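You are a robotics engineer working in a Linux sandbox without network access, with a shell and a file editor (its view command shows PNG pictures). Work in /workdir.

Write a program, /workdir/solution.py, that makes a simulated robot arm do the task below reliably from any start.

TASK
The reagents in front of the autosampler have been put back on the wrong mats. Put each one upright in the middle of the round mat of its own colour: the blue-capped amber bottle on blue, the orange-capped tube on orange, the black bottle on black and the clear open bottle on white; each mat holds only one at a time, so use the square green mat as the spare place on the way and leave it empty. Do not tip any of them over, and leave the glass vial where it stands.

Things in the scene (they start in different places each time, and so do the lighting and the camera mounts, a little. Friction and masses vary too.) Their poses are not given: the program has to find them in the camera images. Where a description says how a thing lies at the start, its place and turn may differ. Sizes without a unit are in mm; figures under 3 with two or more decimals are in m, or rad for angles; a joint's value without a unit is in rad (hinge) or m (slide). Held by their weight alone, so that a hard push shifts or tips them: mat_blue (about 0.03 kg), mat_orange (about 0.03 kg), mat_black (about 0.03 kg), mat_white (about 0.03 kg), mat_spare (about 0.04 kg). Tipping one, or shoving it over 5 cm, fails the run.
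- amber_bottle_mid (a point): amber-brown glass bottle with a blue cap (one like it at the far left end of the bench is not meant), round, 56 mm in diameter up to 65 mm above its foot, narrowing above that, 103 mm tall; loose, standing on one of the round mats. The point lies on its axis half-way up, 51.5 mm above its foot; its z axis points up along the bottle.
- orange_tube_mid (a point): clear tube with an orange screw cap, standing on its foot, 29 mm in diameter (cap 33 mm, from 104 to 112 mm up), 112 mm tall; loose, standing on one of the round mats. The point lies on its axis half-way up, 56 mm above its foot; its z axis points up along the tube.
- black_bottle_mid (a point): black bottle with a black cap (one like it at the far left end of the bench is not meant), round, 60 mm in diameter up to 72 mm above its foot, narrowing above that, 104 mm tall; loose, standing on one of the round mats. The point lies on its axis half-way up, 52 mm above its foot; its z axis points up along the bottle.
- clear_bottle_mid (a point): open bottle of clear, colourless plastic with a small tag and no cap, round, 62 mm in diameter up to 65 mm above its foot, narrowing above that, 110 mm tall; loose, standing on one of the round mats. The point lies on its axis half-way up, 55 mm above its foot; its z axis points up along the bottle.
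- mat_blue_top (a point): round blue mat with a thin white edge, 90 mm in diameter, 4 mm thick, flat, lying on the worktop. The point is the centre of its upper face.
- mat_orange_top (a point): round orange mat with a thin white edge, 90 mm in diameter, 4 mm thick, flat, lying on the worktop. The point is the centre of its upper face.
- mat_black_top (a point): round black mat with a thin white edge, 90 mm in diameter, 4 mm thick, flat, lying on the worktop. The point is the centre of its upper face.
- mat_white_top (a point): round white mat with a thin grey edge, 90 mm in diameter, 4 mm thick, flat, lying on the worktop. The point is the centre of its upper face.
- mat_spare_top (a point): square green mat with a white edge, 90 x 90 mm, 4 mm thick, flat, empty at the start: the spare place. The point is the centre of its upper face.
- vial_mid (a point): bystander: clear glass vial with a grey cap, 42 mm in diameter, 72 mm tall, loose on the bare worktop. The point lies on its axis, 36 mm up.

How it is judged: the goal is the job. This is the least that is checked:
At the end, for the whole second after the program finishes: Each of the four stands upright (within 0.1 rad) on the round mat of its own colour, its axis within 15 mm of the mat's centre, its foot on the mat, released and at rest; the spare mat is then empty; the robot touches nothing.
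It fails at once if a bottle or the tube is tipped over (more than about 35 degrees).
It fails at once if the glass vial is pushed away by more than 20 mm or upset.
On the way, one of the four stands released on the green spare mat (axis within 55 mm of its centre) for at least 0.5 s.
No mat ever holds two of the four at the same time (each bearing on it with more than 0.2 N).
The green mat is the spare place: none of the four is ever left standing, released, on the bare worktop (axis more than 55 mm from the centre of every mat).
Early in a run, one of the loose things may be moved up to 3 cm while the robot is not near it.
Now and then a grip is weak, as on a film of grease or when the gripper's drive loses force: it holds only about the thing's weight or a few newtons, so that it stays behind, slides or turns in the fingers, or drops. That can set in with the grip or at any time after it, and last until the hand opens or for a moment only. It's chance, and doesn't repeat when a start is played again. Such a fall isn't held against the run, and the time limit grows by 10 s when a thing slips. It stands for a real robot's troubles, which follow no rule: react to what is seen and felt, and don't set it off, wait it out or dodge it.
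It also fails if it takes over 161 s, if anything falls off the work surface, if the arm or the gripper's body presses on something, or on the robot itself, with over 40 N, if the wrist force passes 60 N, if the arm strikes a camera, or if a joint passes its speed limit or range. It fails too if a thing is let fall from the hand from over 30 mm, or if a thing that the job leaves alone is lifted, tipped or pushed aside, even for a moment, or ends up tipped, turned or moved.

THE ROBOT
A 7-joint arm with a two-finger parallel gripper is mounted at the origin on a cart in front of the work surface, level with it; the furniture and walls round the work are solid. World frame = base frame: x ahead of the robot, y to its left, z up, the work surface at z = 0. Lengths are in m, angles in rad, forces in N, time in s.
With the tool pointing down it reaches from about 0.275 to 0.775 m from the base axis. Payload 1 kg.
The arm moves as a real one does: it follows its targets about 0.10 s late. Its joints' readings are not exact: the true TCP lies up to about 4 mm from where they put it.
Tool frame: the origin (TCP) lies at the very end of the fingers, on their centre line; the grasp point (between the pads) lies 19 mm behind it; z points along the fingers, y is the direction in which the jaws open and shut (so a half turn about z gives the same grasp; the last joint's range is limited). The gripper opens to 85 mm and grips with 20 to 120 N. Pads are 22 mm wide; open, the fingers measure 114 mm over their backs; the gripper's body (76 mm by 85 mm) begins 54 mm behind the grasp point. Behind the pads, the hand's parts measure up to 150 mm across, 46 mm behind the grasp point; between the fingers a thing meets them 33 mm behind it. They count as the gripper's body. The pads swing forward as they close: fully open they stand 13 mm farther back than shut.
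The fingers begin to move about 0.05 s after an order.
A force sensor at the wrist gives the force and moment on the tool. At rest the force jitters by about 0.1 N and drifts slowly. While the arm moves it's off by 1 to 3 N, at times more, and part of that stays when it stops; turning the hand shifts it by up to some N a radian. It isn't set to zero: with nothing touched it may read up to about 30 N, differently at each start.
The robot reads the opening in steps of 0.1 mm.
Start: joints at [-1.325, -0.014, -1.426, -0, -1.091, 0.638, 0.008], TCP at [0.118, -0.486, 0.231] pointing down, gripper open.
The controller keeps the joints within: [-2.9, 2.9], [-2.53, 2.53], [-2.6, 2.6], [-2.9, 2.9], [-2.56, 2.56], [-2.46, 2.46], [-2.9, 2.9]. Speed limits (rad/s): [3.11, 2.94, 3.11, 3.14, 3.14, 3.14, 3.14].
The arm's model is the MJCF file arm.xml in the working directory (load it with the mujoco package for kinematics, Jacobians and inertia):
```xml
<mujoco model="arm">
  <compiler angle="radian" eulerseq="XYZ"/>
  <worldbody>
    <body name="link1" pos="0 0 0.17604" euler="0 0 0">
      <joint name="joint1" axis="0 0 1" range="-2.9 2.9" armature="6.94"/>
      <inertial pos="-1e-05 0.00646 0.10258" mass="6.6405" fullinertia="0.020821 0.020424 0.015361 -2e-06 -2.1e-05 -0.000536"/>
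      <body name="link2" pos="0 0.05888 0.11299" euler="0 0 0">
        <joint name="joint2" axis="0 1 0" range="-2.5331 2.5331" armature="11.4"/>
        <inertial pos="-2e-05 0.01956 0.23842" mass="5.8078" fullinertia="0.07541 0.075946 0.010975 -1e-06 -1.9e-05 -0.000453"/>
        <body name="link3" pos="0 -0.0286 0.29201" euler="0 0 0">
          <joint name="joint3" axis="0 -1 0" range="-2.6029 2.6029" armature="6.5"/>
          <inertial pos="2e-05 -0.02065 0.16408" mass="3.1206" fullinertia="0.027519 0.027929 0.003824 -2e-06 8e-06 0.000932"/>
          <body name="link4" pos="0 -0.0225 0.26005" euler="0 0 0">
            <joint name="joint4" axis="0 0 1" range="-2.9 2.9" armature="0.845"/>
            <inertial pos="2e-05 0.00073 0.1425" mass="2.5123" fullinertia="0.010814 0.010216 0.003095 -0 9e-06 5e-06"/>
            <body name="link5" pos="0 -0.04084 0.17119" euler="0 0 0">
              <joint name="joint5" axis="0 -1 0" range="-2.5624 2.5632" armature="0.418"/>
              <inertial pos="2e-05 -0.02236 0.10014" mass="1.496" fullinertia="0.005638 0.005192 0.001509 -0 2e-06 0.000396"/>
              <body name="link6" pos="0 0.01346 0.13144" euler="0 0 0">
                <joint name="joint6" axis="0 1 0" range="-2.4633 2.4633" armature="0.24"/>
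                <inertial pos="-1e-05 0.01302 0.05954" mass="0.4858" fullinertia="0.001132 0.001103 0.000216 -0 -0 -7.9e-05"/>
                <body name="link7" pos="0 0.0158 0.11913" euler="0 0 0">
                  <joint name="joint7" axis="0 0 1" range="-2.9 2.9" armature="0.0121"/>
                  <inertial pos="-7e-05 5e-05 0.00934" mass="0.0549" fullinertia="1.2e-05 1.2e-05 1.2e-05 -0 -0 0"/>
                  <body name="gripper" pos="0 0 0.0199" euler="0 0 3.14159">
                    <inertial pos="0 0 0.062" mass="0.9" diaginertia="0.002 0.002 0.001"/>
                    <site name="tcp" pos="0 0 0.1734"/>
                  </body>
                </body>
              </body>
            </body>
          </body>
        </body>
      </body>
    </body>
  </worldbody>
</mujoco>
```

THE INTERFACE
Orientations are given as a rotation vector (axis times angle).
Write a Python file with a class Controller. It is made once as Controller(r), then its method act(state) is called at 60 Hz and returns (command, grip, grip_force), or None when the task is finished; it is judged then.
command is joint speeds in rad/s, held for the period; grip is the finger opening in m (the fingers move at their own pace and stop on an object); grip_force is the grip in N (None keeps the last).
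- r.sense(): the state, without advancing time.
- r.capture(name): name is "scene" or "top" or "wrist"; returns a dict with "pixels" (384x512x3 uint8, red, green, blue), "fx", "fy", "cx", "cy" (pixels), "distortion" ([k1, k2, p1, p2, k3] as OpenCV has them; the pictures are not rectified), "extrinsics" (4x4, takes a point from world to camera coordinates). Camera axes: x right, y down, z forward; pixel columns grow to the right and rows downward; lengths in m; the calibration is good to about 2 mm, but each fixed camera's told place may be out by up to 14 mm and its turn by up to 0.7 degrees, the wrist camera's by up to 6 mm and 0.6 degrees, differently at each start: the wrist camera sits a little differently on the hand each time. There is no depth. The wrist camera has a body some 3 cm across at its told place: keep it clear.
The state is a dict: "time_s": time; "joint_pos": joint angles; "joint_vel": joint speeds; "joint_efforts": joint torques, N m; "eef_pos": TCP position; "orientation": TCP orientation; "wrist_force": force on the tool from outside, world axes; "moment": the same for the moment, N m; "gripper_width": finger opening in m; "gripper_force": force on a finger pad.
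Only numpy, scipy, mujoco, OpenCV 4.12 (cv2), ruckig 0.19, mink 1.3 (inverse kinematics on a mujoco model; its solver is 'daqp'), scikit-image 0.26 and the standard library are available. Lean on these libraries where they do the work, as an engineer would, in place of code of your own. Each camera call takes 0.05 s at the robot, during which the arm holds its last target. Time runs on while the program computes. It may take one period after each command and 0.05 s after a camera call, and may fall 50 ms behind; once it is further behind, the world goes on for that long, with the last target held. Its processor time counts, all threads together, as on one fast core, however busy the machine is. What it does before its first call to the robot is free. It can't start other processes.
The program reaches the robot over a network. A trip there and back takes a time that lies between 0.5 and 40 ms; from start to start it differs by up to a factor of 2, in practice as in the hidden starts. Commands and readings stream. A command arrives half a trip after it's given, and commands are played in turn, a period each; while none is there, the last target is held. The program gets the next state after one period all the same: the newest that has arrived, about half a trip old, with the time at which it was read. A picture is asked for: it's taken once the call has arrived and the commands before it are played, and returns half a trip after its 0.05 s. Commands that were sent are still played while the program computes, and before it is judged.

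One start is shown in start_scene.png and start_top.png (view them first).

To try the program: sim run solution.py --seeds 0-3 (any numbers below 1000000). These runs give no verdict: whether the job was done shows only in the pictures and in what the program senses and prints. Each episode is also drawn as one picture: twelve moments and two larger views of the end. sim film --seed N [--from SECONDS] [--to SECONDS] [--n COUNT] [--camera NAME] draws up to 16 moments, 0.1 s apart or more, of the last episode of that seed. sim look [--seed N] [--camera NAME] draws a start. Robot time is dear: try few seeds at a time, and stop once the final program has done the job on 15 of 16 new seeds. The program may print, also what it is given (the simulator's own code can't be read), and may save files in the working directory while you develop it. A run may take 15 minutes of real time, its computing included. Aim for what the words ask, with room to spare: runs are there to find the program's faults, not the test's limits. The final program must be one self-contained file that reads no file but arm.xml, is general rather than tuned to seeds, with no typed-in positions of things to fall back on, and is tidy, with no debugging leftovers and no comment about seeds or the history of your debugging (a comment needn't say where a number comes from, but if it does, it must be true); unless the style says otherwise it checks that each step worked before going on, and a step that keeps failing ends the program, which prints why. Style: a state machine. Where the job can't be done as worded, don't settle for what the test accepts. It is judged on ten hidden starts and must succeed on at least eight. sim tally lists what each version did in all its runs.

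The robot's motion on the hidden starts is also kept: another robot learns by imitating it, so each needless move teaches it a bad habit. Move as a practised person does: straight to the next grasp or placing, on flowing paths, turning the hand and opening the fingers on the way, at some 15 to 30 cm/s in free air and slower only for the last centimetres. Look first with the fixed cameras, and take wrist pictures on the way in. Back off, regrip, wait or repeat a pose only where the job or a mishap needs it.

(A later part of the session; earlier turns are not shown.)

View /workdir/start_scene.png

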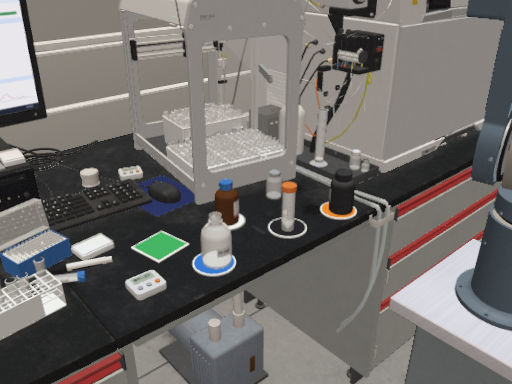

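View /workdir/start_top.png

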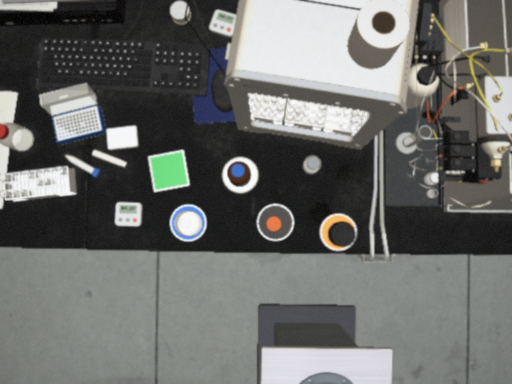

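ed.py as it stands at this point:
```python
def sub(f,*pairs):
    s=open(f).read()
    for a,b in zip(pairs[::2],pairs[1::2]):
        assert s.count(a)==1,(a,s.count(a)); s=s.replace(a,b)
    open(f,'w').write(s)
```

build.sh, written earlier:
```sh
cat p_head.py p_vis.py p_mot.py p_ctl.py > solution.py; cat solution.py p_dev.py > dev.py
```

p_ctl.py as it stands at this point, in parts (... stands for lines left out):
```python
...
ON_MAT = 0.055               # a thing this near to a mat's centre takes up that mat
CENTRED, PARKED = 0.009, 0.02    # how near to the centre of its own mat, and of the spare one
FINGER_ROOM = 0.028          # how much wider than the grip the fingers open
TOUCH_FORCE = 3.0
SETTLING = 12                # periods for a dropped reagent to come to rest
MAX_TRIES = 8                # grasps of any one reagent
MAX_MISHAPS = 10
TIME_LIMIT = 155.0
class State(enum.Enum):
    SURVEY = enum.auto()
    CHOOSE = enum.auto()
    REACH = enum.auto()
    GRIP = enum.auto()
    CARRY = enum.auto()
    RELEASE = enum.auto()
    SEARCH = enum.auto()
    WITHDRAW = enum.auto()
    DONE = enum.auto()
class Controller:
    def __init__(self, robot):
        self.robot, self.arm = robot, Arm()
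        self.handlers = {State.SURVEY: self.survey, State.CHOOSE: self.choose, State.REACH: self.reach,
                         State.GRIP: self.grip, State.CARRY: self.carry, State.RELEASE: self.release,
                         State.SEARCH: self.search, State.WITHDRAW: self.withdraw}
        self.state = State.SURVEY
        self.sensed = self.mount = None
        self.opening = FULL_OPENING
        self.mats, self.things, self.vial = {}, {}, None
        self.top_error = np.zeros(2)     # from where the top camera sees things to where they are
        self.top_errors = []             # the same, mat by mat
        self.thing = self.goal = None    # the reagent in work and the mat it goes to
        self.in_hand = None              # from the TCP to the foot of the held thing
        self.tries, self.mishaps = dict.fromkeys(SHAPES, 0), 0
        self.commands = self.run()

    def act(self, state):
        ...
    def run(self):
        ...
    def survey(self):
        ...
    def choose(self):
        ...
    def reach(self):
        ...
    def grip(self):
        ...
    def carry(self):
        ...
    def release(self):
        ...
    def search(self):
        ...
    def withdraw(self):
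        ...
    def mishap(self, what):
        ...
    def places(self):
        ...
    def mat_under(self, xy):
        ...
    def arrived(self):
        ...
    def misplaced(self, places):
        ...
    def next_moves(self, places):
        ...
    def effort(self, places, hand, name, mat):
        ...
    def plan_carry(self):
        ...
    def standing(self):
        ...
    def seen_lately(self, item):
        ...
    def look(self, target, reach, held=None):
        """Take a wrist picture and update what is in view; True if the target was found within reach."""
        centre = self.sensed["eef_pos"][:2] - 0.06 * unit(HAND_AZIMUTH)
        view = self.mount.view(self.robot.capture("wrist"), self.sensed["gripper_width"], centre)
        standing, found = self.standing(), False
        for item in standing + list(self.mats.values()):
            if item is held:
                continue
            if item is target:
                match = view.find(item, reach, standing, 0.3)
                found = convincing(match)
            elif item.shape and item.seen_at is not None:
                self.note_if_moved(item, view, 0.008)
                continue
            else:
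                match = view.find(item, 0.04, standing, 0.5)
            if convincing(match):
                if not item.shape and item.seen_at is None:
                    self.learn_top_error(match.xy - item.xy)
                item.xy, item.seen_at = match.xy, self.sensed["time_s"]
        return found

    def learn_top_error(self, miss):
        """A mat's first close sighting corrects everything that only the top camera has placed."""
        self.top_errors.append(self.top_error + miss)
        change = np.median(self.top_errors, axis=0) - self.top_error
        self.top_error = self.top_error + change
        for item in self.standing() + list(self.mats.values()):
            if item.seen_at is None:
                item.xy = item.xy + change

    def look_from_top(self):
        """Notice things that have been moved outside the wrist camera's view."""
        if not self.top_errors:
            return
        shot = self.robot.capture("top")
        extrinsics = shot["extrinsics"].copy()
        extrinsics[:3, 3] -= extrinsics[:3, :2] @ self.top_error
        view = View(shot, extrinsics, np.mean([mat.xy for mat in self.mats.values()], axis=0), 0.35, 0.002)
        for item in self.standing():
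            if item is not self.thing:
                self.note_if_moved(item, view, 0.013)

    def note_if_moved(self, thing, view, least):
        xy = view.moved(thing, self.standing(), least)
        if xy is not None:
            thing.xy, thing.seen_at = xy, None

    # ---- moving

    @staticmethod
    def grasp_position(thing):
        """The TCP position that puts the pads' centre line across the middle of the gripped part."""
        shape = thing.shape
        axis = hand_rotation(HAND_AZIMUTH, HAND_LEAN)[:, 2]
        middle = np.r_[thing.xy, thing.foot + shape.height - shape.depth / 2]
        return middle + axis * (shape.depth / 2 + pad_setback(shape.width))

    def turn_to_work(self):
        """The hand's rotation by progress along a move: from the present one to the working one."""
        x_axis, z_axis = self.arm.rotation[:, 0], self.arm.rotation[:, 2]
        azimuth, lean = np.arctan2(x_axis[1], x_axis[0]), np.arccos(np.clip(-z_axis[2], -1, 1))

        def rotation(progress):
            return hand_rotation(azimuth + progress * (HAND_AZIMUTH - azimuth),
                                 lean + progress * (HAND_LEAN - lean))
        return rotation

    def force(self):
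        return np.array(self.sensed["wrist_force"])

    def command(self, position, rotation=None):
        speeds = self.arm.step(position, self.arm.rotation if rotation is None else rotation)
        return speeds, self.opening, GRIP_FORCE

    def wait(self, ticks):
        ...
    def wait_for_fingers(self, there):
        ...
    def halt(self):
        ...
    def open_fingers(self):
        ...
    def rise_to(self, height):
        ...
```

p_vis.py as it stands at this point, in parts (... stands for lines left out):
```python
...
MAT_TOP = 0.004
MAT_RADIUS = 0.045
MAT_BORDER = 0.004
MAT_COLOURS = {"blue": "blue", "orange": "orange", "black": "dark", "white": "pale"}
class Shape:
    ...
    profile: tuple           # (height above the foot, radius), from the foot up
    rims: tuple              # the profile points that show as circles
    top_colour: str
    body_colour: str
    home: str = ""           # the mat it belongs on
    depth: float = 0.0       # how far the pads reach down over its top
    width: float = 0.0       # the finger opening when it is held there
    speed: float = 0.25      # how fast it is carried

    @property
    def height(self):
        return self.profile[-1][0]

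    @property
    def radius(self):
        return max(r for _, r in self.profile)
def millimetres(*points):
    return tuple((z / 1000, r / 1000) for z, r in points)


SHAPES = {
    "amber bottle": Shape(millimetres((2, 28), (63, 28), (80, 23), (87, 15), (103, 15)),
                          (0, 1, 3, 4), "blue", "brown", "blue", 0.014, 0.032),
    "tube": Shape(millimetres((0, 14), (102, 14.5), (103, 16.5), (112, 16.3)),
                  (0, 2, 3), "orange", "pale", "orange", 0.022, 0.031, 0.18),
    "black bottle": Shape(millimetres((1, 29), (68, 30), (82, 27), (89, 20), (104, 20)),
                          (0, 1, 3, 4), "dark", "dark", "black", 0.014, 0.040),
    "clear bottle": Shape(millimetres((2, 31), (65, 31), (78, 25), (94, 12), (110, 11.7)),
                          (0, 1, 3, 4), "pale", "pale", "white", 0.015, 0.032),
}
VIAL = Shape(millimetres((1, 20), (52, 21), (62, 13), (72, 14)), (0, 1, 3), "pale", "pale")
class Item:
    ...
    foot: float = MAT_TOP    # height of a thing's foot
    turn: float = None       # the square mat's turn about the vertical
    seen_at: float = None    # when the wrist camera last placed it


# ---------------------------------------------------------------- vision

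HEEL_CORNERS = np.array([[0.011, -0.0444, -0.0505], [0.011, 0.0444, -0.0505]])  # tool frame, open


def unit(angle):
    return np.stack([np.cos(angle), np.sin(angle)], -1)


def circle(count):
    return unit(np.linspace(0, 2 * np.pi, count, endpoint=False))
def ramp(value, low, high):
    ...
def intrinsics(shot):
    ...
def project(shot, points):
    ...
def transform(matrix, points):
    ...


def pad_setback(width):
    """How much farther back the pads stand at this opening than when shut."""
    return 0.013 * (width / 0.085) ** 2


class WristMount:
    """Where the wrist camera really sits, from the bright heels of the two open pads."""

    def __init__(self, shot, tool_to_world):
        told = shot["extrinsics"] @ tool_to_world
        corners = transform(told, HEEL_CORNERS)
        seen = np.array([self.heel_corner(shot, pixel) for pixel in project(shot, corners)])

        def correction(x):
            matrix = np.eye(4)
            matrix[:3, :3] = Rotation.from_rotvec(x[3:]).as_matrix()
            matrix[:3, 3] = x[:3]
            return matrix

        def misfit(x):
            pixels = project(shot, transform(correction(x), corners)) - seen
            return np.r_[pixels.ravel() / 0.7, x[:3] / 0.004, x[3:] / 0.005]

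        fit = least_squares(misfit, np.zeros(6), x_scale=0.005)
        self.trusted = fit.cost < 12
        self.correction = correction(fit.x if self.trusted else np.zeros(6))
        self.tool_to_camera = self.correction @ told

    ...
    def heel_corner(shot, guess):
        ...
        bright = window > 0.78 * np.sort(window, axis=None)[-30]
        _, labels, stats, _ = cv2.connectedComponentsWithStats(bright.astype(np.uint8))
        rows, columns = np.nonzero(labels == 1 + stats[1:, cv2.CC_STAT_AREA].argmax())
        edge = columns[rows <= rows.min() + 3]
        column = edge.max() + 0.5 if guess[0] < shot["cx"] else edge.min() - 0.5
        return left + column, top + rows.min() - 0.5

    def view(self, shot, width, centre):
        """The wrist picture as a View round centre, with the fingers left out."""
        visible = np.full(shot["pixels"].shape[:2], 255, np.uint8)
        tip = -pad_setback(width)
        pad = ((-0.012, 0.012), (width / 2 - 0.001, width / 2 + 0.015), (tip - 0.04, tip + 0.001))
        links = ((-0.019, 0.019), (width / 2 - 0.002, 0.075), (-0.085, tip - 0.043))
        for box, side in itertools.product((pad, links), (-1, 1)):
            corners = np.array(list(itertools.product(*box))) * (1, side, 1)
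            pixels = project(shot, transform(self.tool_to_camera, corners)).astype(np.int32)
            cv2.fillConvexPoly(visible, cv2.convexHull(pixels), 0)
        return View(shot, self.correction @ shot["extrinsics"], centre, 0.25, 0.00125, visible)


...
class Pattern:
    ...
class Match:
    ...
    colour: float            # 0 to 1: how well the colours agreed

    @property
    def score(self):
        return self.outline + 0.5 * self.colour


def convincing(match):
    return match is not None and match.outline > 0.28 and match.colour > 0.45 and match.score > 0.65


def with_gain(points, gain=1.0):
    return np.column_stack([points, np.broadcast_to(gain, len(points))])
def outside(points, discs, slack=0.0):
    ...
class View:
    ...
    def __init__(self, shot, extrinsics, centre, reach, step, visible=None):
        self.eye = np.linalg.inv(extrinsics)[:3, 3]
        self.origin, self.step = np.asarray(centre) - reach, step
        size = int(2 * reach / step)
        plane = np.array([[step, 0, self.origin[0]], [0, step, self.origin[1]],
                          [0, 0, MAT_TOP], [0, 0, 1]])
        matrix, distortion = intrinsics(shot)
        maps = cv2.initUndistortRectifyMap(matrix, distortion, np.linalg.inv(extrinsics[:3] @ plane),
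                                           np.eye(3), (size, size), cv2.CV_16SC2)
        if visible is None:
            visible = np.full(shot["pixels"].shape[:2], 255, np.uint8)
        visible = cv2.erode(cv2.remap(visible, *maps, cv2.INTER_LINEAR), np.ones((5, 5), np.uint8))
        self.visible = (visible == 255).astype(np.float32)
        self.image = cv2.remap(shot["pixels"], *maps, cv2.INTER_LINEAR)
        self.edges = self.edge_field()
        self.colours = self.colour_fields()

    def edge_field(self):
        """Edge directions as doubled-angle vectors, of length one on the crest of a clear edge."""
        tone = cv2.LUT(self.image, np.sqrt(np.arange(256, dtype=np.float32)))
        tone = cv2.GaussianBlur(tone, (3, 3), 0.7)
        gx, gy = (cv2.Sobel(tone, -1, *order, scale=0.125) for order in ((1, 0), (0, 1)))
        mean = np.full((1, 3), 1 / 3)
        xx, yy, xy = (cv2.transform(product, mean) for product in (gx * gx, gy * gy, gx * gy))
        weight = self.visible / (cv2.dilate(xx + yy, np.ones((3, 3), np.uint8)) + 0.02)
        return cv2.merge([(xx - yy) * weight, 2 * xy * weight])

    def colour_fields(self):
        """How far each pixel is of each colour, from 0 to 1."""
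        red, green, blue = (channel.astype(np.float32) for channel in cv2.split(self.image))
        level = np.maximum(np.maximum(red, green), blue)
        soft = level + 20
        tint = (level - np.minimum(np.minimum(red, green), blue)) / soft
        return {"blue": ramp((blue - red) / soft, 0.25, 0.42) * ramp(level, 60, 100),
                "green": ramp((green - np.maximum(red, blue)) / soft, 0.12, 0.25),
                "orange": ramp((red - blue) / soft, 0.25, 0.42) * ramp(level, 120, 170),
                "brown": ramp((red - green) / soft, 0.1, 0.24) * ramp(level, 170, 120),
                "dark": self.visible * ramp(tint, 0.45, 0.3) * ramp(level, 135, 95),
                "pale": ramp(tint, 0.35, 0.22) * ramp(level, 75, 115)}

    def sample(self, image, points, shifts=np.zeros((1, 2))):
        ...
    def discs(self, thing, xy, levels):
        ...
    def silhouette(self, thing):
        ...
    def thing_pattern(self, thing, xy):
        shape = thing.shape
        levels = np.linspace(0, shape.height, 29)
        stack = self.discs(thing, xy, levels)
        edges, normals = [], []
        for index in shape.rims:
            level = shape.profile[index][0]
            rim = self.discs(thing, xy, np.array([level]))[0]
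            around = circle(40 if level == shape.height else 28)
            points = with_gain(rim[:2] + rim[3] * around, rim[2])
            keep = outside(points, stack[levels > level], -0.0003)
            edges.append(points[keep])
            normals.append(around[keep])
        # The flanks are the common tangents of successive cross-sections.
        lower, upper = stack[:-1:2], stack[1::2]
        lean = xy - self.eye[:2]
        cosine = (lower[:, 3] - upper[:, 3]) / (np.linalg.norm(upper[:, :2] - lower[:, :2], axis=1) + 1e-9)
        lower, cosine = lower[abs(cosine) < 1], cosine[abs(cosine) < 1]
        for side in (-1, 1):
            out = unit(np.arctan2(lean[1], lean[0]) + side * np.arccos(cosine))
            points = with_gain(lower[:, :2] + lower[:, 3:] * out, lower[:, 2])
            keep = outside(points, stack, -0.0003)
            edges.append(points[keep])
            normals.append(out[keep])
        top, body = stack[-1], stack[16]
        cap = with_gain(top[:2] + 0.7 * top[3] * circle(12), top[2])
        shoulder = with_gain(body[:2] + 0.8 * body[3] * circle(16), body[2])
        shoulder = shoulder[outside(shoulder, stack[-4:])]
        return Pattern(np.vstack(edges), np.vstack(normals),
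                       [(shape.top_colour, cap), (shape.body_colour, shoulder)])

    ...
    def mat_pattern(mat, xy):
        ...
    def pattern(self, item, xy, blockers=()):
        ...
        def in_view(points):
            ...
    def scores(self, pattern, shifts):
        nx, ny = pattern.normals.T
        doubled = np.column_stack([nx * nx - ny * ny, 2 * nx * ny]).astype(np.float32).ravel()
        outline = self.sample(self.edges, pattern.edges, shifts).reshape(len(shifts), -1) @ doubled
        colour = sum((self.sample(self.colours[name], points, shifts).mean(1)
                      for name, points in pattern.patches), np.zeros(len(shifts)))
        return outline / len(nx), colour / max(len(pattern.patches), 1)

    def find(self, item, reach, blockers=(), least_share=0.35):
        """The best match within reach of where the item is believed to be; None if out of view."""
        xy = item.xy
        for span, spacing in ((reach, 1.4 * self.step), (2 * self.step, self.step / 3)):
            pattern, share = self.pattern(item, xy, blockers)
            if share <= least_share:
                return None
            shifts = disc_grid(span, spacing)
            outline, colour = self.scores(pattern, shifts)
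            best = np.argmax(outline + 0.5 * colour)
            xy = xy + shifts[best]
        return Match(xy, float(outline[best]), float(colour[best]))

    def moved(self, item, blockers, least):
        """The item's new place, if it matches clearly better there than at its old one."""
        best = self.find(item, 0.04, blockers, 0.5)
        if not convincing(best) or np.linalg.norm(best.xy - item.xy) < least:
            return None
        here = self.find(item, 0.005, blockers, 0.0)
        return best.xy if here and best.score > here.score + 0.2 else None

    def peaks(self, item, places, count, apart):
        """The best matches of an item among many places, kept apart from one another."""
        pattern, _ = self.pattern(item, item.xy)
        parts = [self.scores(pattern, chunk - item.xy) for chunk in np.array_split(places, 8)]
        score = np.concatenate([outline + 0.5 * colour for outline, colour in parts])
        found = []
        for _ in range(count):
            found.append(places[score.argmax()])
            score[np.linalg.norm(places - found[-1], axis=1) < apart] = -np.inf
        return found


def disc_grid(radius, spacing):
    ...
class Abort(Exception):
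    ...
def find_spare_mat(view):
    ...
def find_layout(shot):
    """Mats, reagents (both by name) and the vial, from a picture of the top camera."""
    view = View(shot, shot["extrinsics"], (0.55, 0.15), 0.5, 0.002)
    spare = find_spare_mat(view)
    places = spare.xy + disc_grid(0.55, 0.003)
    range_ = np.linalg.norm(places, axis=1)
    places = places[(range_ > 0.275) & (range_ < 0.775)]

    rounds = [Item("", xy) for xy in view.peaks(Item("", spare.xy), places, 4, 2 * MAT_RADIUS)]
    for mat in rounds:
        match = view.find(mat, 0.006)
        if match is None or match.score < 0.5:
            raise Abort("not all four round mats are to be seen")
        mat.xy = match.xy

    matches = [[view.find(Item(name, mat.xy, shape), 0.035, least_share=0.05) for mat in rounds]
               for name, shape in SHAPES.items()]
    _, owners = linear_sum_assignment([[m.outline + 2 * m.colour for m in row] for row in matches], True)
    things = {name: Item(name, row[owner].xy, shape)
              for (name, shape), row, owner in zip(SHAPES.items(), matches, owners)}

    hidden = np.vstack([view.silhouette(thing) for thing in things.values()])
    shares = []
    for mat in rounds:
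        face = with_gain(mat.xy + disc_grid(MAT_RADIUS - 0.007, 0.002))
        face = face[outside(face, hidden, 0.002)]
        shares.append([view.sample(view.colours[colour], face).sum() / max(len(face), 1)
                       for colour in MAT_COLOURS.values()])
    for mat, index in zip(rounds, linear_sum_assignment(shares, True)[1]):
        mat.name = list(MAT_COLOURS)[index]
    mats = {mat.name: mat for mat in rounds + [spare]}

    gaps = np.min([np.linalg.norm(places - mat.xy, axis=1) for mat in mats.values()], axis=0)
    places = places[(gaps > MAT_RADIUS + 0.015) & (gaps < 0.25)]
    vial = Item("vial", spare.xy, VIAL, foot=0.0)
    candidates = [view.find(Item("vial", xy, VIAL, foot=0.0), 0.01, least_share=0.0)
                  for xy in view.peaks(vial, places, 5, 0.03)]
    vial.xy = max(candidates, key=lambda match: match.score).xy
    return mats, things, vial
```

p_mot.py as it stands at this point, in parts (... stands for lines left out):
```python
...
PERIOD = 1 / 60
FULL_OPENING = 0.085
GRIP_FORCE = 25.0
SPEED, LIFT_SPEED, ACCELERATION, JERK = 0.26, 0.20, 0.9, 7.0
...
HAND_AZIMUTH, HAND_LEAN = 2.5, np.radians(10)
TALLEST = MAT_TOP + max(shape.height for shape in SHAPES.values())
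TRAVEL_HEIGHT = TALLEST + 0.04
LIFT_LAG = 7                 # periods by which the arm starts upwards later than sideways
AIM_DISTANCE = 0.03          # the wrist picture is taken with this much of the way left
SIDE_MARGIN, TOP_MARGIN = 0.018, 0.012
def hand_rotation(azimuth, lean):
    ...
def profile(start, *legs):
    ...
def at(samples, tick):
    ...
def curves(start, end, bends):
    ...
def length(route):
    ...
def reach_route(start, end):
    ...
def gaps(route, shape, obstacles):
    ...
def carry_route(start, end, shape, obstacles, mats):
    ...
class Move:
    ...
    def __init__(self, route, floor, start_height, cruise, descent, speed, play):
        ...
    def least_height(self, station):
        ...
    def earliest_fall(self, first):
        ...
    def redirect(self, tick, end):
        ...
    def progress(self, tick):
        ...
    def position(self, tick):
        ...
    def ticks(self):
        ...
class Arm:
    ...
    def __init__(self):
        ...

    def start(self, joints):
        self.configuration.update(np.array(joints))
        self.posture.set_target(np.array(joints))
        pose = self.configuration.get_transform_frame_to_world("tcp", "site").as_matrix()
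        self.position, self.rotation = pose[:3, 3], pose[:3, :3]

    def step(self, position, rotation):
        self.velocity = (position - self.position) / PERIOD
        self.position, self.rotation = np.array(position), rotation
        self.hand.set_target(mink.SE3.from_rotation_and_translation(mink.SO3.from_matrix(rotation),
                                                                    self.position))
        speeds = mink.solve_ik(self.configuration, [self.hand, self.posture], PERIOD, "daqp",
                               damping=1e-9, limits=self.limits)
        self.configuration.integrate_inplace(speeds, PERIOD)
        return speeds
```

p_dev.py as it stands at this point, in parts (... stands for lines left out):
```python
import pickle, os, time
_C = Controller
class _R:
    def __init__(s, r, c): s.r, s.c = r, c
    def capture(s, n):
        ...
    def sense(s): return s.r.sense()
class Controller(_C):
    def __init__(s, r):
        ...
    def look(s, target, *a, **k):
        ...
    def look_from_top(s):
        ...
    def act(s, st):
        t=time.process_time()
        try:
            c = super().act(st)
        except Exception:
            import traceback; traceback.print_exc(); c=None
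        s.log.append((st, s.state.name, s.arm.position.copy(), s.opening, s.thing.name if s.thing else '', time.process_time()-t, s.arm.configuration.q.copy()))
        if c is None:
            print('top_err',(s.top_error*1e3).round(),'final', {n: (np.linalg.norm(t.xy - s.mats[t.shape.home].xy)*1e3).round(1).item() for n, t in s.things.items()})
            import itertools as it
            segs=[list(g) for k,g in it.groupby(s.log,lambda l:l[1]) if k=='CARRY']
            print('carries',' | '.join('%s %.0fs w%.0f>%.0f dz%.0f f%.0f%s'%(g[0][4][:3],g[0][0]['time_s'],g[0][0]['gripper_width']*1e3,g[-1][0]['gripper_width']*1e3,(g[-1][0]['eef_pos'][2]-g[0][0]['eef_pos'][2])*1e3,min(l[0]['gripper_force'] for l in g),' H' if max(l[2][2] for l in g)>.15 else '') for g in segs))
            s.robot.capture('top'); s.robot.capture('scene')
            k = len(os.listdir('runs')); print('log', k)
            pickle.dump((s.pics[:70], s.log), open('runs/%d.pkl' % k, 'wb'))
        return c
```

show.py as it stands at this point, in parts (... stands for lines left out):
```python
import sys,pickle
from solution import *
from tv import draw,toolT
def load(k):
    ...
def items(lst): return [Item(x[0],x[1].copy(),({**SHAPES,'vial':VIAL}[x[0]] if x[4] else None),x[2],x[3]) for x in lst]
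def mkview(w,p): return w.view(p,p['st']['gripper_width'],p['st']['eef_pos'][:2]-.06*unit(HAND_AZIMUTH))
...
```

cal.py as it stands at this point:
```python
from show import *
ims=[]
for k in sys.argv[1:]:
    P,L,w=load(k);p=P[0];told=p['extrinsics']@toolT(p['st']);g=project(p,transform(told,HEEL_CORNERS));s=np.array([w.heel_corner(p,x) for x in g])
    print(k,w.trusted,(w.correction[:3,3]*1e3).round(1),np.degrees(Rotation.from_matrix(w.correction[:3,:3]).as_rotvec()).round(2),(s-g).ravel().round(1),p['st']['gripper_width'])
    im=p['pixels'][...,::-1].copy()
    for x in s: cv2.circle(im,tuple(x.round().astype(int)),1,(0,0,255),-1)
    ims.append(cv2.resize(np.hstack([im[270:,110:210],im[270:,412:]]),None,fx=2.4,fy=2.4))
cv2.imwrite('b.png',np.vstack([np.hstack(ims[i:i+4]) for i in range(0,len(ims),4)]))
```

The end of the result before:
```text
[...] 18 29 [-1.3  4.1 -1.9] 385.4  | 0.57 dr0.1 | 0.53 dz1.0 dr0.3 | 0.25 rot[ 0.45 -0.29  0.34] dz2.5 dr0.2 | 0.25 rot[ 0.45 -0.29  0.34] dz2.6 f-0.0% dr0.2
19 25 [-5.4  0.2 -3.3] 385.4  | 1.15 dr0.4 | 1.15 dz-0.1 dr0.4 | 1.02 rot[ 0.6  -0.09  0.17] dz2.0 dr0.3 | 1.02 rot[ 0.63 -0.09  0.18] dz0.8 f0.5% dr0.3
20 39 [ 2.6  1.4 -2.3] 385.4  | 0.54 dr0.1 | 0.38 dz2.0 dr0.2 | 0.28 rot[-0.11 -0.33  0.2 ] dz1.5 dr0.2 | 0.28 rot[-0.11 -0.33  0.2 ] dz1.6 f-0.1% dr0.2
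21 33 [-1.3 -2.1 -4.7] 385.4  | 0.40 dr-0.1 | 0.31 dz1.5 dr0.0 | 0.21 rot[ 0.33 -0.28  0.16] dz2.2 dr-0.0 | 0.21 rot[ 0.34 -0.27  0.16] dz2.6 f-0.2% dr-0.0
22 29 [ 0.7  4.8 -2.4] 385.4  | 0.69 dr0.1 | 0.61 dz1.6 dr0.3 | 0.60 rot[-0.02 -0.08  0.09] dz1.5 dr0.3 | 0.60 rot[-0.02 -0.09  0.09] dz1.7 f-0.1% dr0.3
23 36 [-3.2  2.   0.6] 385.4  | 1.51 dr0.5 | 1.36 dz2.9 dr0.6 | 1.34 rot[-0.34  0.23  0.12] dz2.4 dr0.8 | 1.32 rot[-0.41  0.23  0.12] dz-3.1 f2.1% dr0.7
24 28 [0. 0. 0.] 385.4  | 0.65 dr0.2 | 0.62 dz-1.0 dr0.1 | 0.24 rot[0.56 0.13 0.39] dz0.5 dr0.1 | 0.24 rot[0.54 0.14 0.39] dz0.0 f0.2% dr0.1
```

```bash
cd /workdir; cat > ba2.py <<'E'
from show import *
for k in sys.argv[1:]:
    P,L,w=load(k);print('run',k);T=np.array([l[0]['time_s'] for l in L]);X=np.array([l[0]['eef_pos'] for l in L]);rows=[]
    told=P[0]['extrinsics']@toolT(P[0]['st'])
    for p in P:
        if 'items' not in p: continue
        v=mkview(w,p);its=items(p['items']);B=its[:5];o={}
        for m in its[5:]:
            x=v.find(m,.015,B,.3)
            if convincing(x): o[m.name]=x.xy
        i=np.searchsorted(T,p['st']['time_s']);vel=(X[i]-X[i-2])/(T[i]-T[i-2])
        tcp=(np.linalg.inv(p['extrinsics'])@told)[:3,3]
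        rows.append((p,o,vel,tcp-p['st']['eef_pos']))
    med={n:np.median([o[n] for _,o,_,_ in rows if n in o],0) for n in [*MAT_COLOURS,'spare']}
    for p,o,vel,d in rows: print('%.1f %-8s'%(p['st']['time_s'],p['state']),(vel*1e3).round(),(d*1e3).round(1),' '.join('%s(%.0f,%.0f)'%(n,*(x-med[n])*1e3) for n,x in o.items()))
E
python ba2.py 19 23 17 21
```

```text
run 19
2.5 REACH    [148. 179. -43.] [ 0.  0. -0.] white(-0,3)
3.7 GRIP     [ 4. -1.  3.] [ 0. -0.  0.] white(-0,0)
5.1 CARRY    [  2. 248.   1.] [0. 0. 0.] black(-1,0) white(1,5) spare(0,-0)
6.2 RELEASE  [-4. -2. -5.] [0. 0. 0.] orange(2,1) spare(-0,0)
7.3 REACH    [ 194. -175.   -0.] [ 0. -0. -0.] black(-0,-1) orange(5,-4) white(4,-3) spare(3,-1)
8.4 GRIP     [3. 1. 3.] [ 0.  0. -0.] orange(-0,0) white(0,0)
10.8 RELEASE  [-3. -1. -4.] [-0.  0. -0.] white(0,0)
10.8 REACH    [-3. -1. -4.] [-0.  -0.  -0.1] 
12.8 SEARCH   [-1.  0. -0.] [0. 0. 0.] white(0,0)
13.3 REACH    [ 41.  -3. 215.] [-0.  0. -0.] orange(-1,-1) white(1,-0)
14.4 GRIP     [ 2. -2.  3.] [ 0.  0. -0.] white(0,0)
15.8 RELEASE  [-4.  0. -5.] [0. 0. 0.] white(0,0)
17.7 REACH    [104. 237.   1.] [ 0.  0. -0.] black(3,4) orange(2,-0) spare(4,0)
18.8 GRIP     [ 3. -0.  2.] [ 0. -0. -0.] black(-0,0) spare(0,0)
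21.4 RELEASE  [-4.  2. -5.] [ 0. -0.  0.] orange(-0,0)
22.9 REACH    [-113.  232.   -2.] [-0.9  1.9 -0. ] black(1,0) blue(-2,4) spare(0,-0)
24.1 GRIP     [ 2. -3.  5.] [0. 0. 0.] black(2,0) blue(0,0) spare(0,0)
26.3 RELEASE  [-3. -1. -6.] [ 0. -0.  0.] black(-0,0) orange(0,0) spare(0,0)
27.4 REACH    [-229. -117.    4.] [ 0.  0. -0.] black(-5,-3) orange(-3,-3) blue(-4,-4) spare(0,-2)
28.6 GRIP     [35. 23.  9.] [ 0. -0.  0.] black(0,1) spare(0,0)
29.6 CARRY    [ -1. 252.   0.] [ 0. -0. -0.] blue(0,0) spare(0,5)
30.6 RELEASE  [-1. -1. -2.] [ 0.  0. -0.] black(1,0) blue(0,0) spare(0,-0)
31.5 WITHDRAW [-5. -2. -1.] [-0.  0. -0.] black(2,-0) blue(1,-1) spare(1,-1)
run 23
3.2 REACH    [ 77. 246. -23.] [0. 0. 0.] black(0,0) blue(-0,0) spare(0,2)
4.4 GRIP     [1. 1. 1.] [0. 0. 0.] black(0,0) spare(1,1)
6.9 RELEASE  [-3. -0. -4.] [-0.  0. -0.] spare(-0,-0)
8.7 REACH    [ 13. 258.   1.] [-0.  0.  0.] white(-1,4) black(0,6) blue(-0,6) orange(0,4)
9.8 GRIP     [ 8. -5.  8.] [-0.  0.  0.] black(1,1) orange(0,0)
11.8 RELEASE  [-2. -0. -3.] [-0. -0. -0.] black(0,-0) blue(-1,0) spare(1,2)
13.0 REACH    [   4. -261.    2.] [ 0.  0. -0.] black(-0,-1) blue(-1,-7) spare(-0,-5)
14.1 GRIP     [3. 1. 2.] [ 0. -0.  0.] spare(0,-0)
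16.5 CARRY    [-75. 165.  -0.] [0. 0. 0.] white(-2,3) black(0,1) orange(-1,1)
17.8 RELEASE  [-3. -3. -6.] [0. 0. 0.] white(-0,0) black(0,1) orange(-0,0)
18.8 REACH    [258.  12. -12.] [ 2.2  0.1 -0.1] white(1,0) black(5,1) blue(5,0) orange(5,-1)
19.9 GRIP     [5. 3. 4.] [-0.  0. -0.] white(0,0) blue(1,0) orange(0,-0)
22.0 CARRY    [-101. -230.   -0.] [-0. -0.  0.] black(-3,-6) blue(-1,-3) spare(-2,-5)
23.7 RELEASE  [-4. -1. -5.] [0. 0. 0.] spare(-0,0)
25.1 REACH    [149. 211.   2.] [-0.  0. -0.] blue(3,3) spare(2,6)
26.2 GRIP     [1. 0. 3.] [0. 0. 0.] white(0,-1) black(0,-1) blue(0,-0)
27.3 CARRY    [ 31. 247.   1.] [-0.   0.1 -0. ] white(0,4) black(0,0) blue(0,1)
28.5 RELEASE  [-2. -2. -5.] [ 0. -0. -0.] white(0,-0) blue(0,0) orange(-0,-0)
30.4 REACH    [-105. -240.   -0.] [-0.8 -2.   0. ] black(-3,-6) blue(-4,-7) spare(-2,-5)
31.6 GRIP     [4. 0. 3.] [-0.  0. -0.] spare(0,-0)
32.9 CARRY    [168. 184.   1.] [ 0. -0.  0.] blue(3,3) spare(4,5)
34.2 RELEASE  [-3. -5. -6.] [ 0.  0. -0.] white(-1,-1) black(0,-1) blue(0,-0)
35.1 WITHDRAW [-4.  1. -2.] [-0.  0. -0.] white(0,-1) blue(0,-1) spare(0,0)
run 17
2.7 REACH    [119. 209. -43.] [ 0. -0.  0.] orange(-0,3)
3.8 GRIP     [ 3. -0.  4.] [-0. -0. -0.] orange(-1,-0) spare(-2,0)
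4.9 CARRY    [208. 137.   1.] [ 0. -0. -0.] orange(1,0) spare(0,2)
6.1 RELEASE  [-2. -4. -5.] [-0. -0. -0.] orange(0,0) spare(-0,-1)
7.7 REACH    [-121.  227.   -2.] [0. 0. 0.] white(0,0) blue(-0,0) black(0,2)
8.9 GRIP     [ 1. -1.  2.] [ 0. -0. -0.] white(0,-1) blue(0,1)
11.4 CARRY    [ -66. -168.   -0.] [ 0.  0. -0.] orange(-1,-2) spare(-0,-1)
12.4 RELEASE  [-1.  2. -3.] [ 0. -0. -0.] orange(-1,-0) spare(-0,-0)
13.6 REACH    [-52. 252.  -4.] [0. 0. 0.] blue(-2,2) orange(0,1) spare(2,4)
14.8 GRIP     [4. 1. 4.] [ 0.  0. -0.] blue(-1,-1)
16.0 CARRY    [  3. 249.   0.] [-0. -0.  0.] white(0,3) blue(0,1)
17.2 RELEASE  [-3. -4. -6.] [ 0.  0. -0.] white(0,-0) blue(0,1) black(0,2)
18.4 REACH    [ 221. -136.    1.] [ 0.  0. -0.] blue(5,-3) black(3,-2) spare(1,-0)
19.5 GRIP     [5. 2. 5.] [ 0.  0. -0.] black(-1,0) spare(1,2)
21.8 RELEASE  [-2. -1. -3.] [0. 0. 0.] blue(-1,-1) spare(1,1)
22.9 REACH    [ 235. -111.   -0.] [ 0. -0. -0.] black(2,-2) orange(5,-2) spare(-0,-1)
24.0 GRIP     [3. 0. 6.] [ 0. -0. -0.] orange(0,0) spare(-0,-1)
26.2 RELEASE  [-2. -2. -5.] [ 0. -0.  0.] black(-1,0) spare(1,1)
27.1 WITHDRAW [-4. -2. -1.] [ 0. -0.  0.] blue(0,-2) black(-1,-0) spare(1,1)
run 21
2.9 REACH    [152. 203. -25.] [ 0. -0.  0.] black(-0,-1)
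4.0 GRIP     [3. 0. 3.] [ 0. -0.  0.] black(-0,-1) spare(-1,0)
5.0 CARRY    [147. 204.  -1.] [ 0. -0.  0.] black(-0,-0) spare(-1,-0)
6.2 RELEASE  [-4. -1. -6.] [-0. -0. -0.] black(-0,0) orange(-0,-1) spare(-0,0)
7.6 REACH    [-69. 249.   1.] [-0.6  2.  -0. ] white(0,0) blue(0,0) orange(1,1)
8.8 GRIP     [ 4. -2.  3.] [ 0. -0. -0.] white(-0,1) blue(0,0)
10.6 CARRY    [  -8. -251.    0.] [-0. -0. -0.] black(-0,-0) spare(-0,0)
11.8 RELEASE  [-3.  2. -4.] [ 0. -0.  0.] black(-0,-1) spare(-1,0)
12.8 REACH    [143. 218.  -4.] [ 0. -0. -0.] black(0,-1) orange(-0,-1) spare(-0,-0)
13.9 GRIP     [2. 0. 3.] [-0. -0. -0.] black(0,0) orange(-1,-0) spare(-0,0)
15.4 CARRY    [ 20. 248.   1.] [-0. -0. -0.] white(0,1) blue(0,0)
16.6 RELEASE  [-2. -2. -7.] [-0. -0. -0.] white(0,1) blue(0,0)
17.6 REACH    [ 132. -232.   -8.] [-0. -0. -0.] white(1,0) blue(0,-0) orange(1,0) spare(1,1)
18.7 GRIP     [2. 0. 3.] [ 0. -0.  0.] white(-0,0) orange(0,0) spare(0,1)
20.8 RELEASE  [-3. -0. -4.] [ 0. -0. -0.] black(0,0) orange(-1,-0) spare(0,0)
21.9 REACH    [-225.  128.    3.] [-1.9  1.1  0. ] white(0,-1) black(1,0) orange(0,0) spare(0,1)
23.0 GRIP     [ 3. -2.  2.] [-0. -0. -0.] white(-0,0) orange(-0,1)
25.5 RELEASE  [-3. -2. -7.] [-0. -0. -0.] white(-0,0) orange(0,0) spare(0,1)
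26.4 REACH    [   5. -273.  -15.] [ 0. -0.  0.] black(0,0) orange(0,-0) spare(0,0)
27.5 GRIP     [5. 3. 5.] [-0. -0. -0.] black(0,0) orange(-1,-0) spare(0,-0)
28.6 CARRY    [-221.  117.    2.] [ 0. -0.  0.] white(-0,-1) black(0,0) orange(-0,0)
29.8 RELEASE  [-2. -1. -4.] [-0. -0.  0.] white(-0,0) spare(0,1)
30.7 WITHDRAW [-4. -0. -2.] [-0. -0.  0.] white(0,-0) blue(0,0) orange(1,0) spare(1,1)
```

```bash
cd /workdir; python - <<'E'
from ed import sub
s=open('p_vis.py').read()
a=s.index('    @staticmethod\n    def heel_corner');b=s.index('    def view(self')
s=s[:a]+'''    @staticmethod
    def heel_corner(shot, edges, told, corner):
        """The pixel near its told place at which the pad's edges meet as they do at this corner."""
        outer = corner + (0, np.sign(corner[1]) * PAD_PLATE, 0)
        tipward = np.array([0, 0, 0.008])
        lines = ((corner, outer), (corner, corner + tipward), (outer, outer + tipward),
                 (corner, corner - (0.004, 0, 0)))
        guess = project(shot, transform(told, corner[None]))[0]
        half, reach = 30, 32
        template = np.zeros((2 * half + 1, 2 * half + 1, 2), np.float32)
        for line in lines:
            start, end = project(shot, transform(told, np.array(line))) - guess + half
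            doubled = -unit(2 * np.arctan2(*(end - start)[::-1]))
            for column, row in np.linspace(start, end, 12)[1:-1].round().astype(int):
                template[row, column] += doubled
        size = 2 * (half + reach) + 1
        window = cv2.warpAffine(edges, np.c_[np.eye(2), half + reach - guess], (size, size))
        return guess - reach + cv2.minMaxLoc(cv2.matchTemplate(window, template, cv2.TM_CCORR))[3]

'''+s[b:]
a=s.index('    def edge_field(self)');b=s.index('    def colour_fields')
s=s[:a]+s[b:]
open('p_vis.py','w').write(s)
sub('p_vis.py','''class WristMount:
    """Where the wrist camera really sits, from the bright heels of the two open pads."""
''','''def edge_field(image, visible=1.0):
    """Edge directions as doubled-angle vectors, of length one on the crest of a clear edge."""
    tone = cv2.LUT(image, np.sqrt(np.arange(256, dtype=np.float32)))
    tone = cv2.GaussianBlur(tone, (3, 3), 0.7)
    gx, gy = (cv2.Sobel(tone, -1, *order, scale=0.125) for order in ((1, 0), (0, 1)))
    mean = np.full((1, 3), 1 / 3)
    xx, yy, xy = (cv2.transform(product, mean) for product in (gx * gx, gy * gy, gx * gy))
    weight = visible / (cv2.dilate(xx + yy, np.ones((3, 3), np.uint8)) + 0.02)
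    return cv2.merge([(xx - yy) * weight, 2 * xy * weight])


def shifted(extrinsics, offset):
    """The extrinsics of the same camera moved by offset (world axes)."""
    moved = extrinsics.copy()
    moved[:3, 3] -= extrinsics[:3, :len(offset)] @ offset
    return moved


class WristMount:
    """Where the wrist camera really sits, from the heels of the two open pads."""
''','''        seen = np.array([self.heel_corner(shot, pixel) for pixel in project(shot, corners)])
''','''        edges = edge_field(shot["pixels"])
        seen = np.array([self.heel_corner(shot, edges, told, corner) for corner in HEEL_CORNERS])
''','self.edges = self.edge_field()','self.edges = edge_field(self.image, self.visible)',
'# tool frame, open\n','# tool frame, open\nPAD_PLATE = 0.005            # thickness of the metal plate behind a pad\n',
'''    def view(self, shot, width, centre):
        """The wrist picture as a View round centre, with the fingers left out."""''','''    def view(self, shot, width, centre, offset):
        """The wrist picture as a View round centre, fingers left out, the camera moved by offset."""''',
'''        return View(shot, self.correction @ shot["extrinsics"], centre, 0.25, 0.00125, visible)
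''','''        extrinsics = shifted(self.correction @ shot["extrinsics"], offset)
        return View(shot, extrinsics, centre, 0.25, 0.00125, visible)


class PictureDelay:
    """How much older a wrist picture is than its told pose, from mats seen at different velocities."""

    PRIOR, PRIOR_WEIGHT = 0.012, 0.005

    def __init__(self):
        self.seconds = self.PRIOR
        self.sightings = {}      # by mat: rows of (x, y, x velocity, y velocity), delay not removed

    def add(self, name, xy, velocity):
        self.sightings.setdefault(name, []).append(np.r_[xy + self.seconds * velocity, velocity])

    def update(self):
        rows = np.vstack([np.zeros(4)] + [rows - np.mean(rows, axis=0) for rows in self.sightings.values()])
        rows = rows[np.linalg.norm(rows[:, :2], axis=1) < 0.012]
        slope = (((rows[:, :2] * rows[:, 2:]).sum() + self.PRIOR_WEIGHT * self.PRIOR)
                 / ((rows[:, 2:] ** 2).sum() + self.PRIOR_WEIGHT))
        self.seconds = float(np.clip(slope, 0, 0.05))
''',
'''    speed: float = 0.25      # how fast it is carried
''','''    speed: float = 0.25      # how fast it is carried
    see_through: tuple = ()  # (height, radius) of circles that show through its wall
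''','"white", 0.015, 0.032)','"white", 0.015, 0.032,\n                          see_through=millimetres((3, 29)))',
'''        # The flanks''','''        for level, radius in shape.see_through:
            rim = self.discs(thing, xy, np.array([level]))[0]
            edges.append(with_gain(rim[:2] + rim[2] * radius * circle(36), rim[2]))
            normals.append(circle(36))
        # The flanks''',
'''        xy = item.xy
        for span, spacing in ((reach, 1.4 * self.step), (2 * self.step, self.step / 3)):
            pattern, share = self.pattern(item, xy, blockers)
            if share <= least_share:
                return None
            shifts = disc_grid(span, spacing)
            outline, colour = self.scores(pattern, shifts)
            best = np.argmax(outline + 0.5 * colour)
            xy = xy + shifts[best]
        return Match(xy, float(outline[best]), float(colour[best]))
''','''        pattern, share = self.pattern(item, item.xy, blockers)
        if share <= least_share:
            return None
        shifts = disc_grid(reach, 1.3 * self.step)
        rough = best_apart(item.xy + shifts, total(*self.scores(pattern, shifts)), candidates, 0.006)
        matches = [match for xy in rough if (match := self.refine(item, xy, blockers, least_share))]
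        return max(matches, key=lambda match: match.score, default=None)

    def refine(self, item, xy, blockers=(), least_share=0.0):
        pattern, share = self.pattern(item, xy, blockers)
        if share <= least_share:
            return None
        shifts = disc_grid(3 * self.step, self.step / 3)
        outline, colour = self.scores(pattern, shifts)
        best = np.argmax(total(outline, colour))
        return Match(xy + shifts[best], float(outline[best]), float(colour[best]))
''','least_share=0.35):','least_share=0.35, candidates=1):',
'''        parts = [self.scores(pattern, chunk - item.xy) for chunk in np.array_split(places, 8)]
        score = np.concatenate([outline + 0.5 * colour for outline, colour in parts])
        found = []
        for _ in range(count):
            found.append(places[score.argmax()])
            score[np.linalg.norm(places - found[-1], axis=1) < apart] = -np.inf
        return found
''','''        parts = [total(*self.scores(pattern, chunk - item.xy)) for chunk in np.array_split(places, 8)]
        return best_apart(places, np.concatenate(parts), count, apart)


def best_apart(places, scores, count, apart):
    found = []
    while len(found) < count and np.isfinite(scores.max()):
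        found.append(places[scores.argmax()])
        scores = np.where(np.linalg.norm(places - found[-1], axis=1) < apart, -np.inf, scores)
    return found
''','return self.outline + 0.5 * self.colour','return total(self.outline, self.colour)','def convincing(','''def total(outline, colour):
    return outline + 0.5 * colour


def convincing(''','here = self.find(item, 0.005, blockers, 0.0)','here = self.refine(item, item.xy, blockers)',
'0.035, least_share=0.05)','0.035, (), 0.05, 2)')
sub('p_ctl.py','''        view = self.mount.view(self.robot.capture("wrist"), self.sensed["gripper_width"], centre)
''','''        velocity = self.arm.tcp_velocity(self.sensed["joint_vel"])
        view = self.mount.view(self.robot.capture("wrist"), self.sensed["gripper_width"], centre,
                               -self.delay.seconds * velocity)
''','standing, 0.3)','standing, 0.3, candidates=4)',
'''                if not item.shape and item.seen_at is None:
                    self.learn_top_error(match.xy - item.xy)
                item.xy, item.seen_at = match.xy, self.sensed["time_s"]
''','''                if not item.shape:
                    self.delay.add(item.name, match.xy, velocity[:2])
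                    if item.seen_at is None:
                        self.learn_top_error(match.xy - item.xy)
                item.xy, item.seen_at = match.xy, self.sensed["time_s"]
        self.delay.update()
''','''        extrinsics = shot["extrinsics"].copy()
        extrinsics[:3, 3] -= extrinsics[:3, :2] @ self.top_error
        view = View(shot, extrinsics, np.mean([mat.xy for mat in self.mats.values()], axis=0), 0.35, 0.002)
''','''        centre = np.mean([mat.xy for mat in self.mats.values()], axis=0)
        view = View(shot, shifted(shot["extrinsics"], self.top_error), centre, 0.35, 0.002)
''','self.robot, self.arm = robot, Arm()','self.robot, self.arm, self.delay = robot, Arm(), PictureDelay()')
sub('p_mot.py','''    def step(self''','''    def tcp_velocity(self, joint_speeds):
        jacobian = self.configuration.get_frame_jacobian("tcp", "site")[:3]
        return self.rotation @ jacobian @ joint_speeds

    def step(self''')
sub('p_dev.py',"print('top_err',","print('delay %.0f'%(s.delay.seconds*1e3),'top_err',")
sub('show.py',"unit(HAND_AZIMUTH))","unit(HAND_AZIMUTH),np.zeros(3))")
sub('cal.py',"w.heel_corner(p,x) for x in g]","w.heel_corner(p,edge_field(p['pixels']),told,x) for x in HEEL_CORNERS]")
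E
sh build.sh; python cal.py 3 4 5 6 7 8 9 10 11 12 13 14 {17..24}
python - <<'E'
from show import *
P,L,w=load(21);a=Arm();e=[]
for l0,l,l1 in zip(L[::3],L[1::3],L[2::3]):
    a.start(l[6]);dt=l1[0]['time_s']-l0[0]['time_s']
    if dt>0: e.append(np.linalg.norm(a.tcp_velocity(l[0]['joint_vel'])-(l1[0]['eef_pos']-l0[0]['eef_pos'])/dt))
print(np.percentile(e,[50,90,99]))
E
```

View /workdir/b.png

```text
3 True [-4.   2.6 -0.3] [-0.03 -0.1  -0.15] [-15.  10. -14.   9.] 0.085428
4 True [ 0.   0.5 -2.1] [-0.01 -0.07 -0.23] [-2.  5.  4.  3.] 0.085428
5 True [0.5 4.3 2. ] [-0.03  0.09  0.26] [ 4. 12. -2. 14.] 0.085428
6 True [-0.  -2.2  4.4] [ 0.03 -0.05 -0.16] [  4. -12.  -8. -13.] 0.085428
7 True [ 1.6  1.5 -3.9] [-0.03 -0.04 -0.19] [ 2. 11. 13.  9.] 0.085428
8 True [-2.3  1.9 -0.6] [-0.02  0.05  0.23] [-9.  7. -7.  9.] 0.085428
9 True [ 1.2 -4.3  1.9] [0.05 0.08 0.23] [  6. -18.   1. -16.] 0.085428
10 True [-1.9  0.6 -1. ] [-0.01 -0.1  -0.25] [-8.  4. -5.  2.] 0.085428
11 True [-3.6  2.7  4. ] [-0.01 -0.15 -0.28] [ -9.   6. -20.   4.] 0.085428
12 True [ 2.   0.8 -1.5] [-0.01 -0.   -0.09] [ 6.  5. 10.  4.] 0.085428
13 True [-0.5 -0.7 -4. ] [-0.01  0.01  0.01] [-6.  2.  6.  2.] 0.085428
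14 True [ 2.5  1.2 -2.5] [-0.02  0.09  0.16] [ 7.  7. 14.  8.] 0.085428
17 True [1.3 4.1 3.4] [-0.03  0.05  0.14] [ 8. 10. -2. 11.] 0.085428
18 True [-1.4  4.  -2.1] [-0.04 -0.01  0.02] [-7. 17. -1. 17.] 0.085428
19 True [-5.4  0.1 -3.6] [-0.01 -0.11 -0.16] [-24.   5. -13.   4.] 0.085428
20 True [ 2.5  1.2 -2.5] [-0.02  0.09  0.16] [ 7.  7. 14.  8.] 0.085428
21 True [-1.3 -2.1 -4.2] [0.01 0.11 0.36] [-9. -4.  4. -1.] 0.085428
22 True [ 0.6  4.5 -2.6] [-0.05  0.07  0.16] [ 0. 19.  7. 20.] 0.085428
23 True [-3.   1.9  0.8] [-0.02  0.03  0.22] [-10.   5. -12.   7.] 0.085428
24 True [ 0.   0.3 -2.1] [-0.01 -0.03 -0.11] [-2.  4.  4.  3.] 0.085428
[0.00395217 0.01715086 0.02091272]
```

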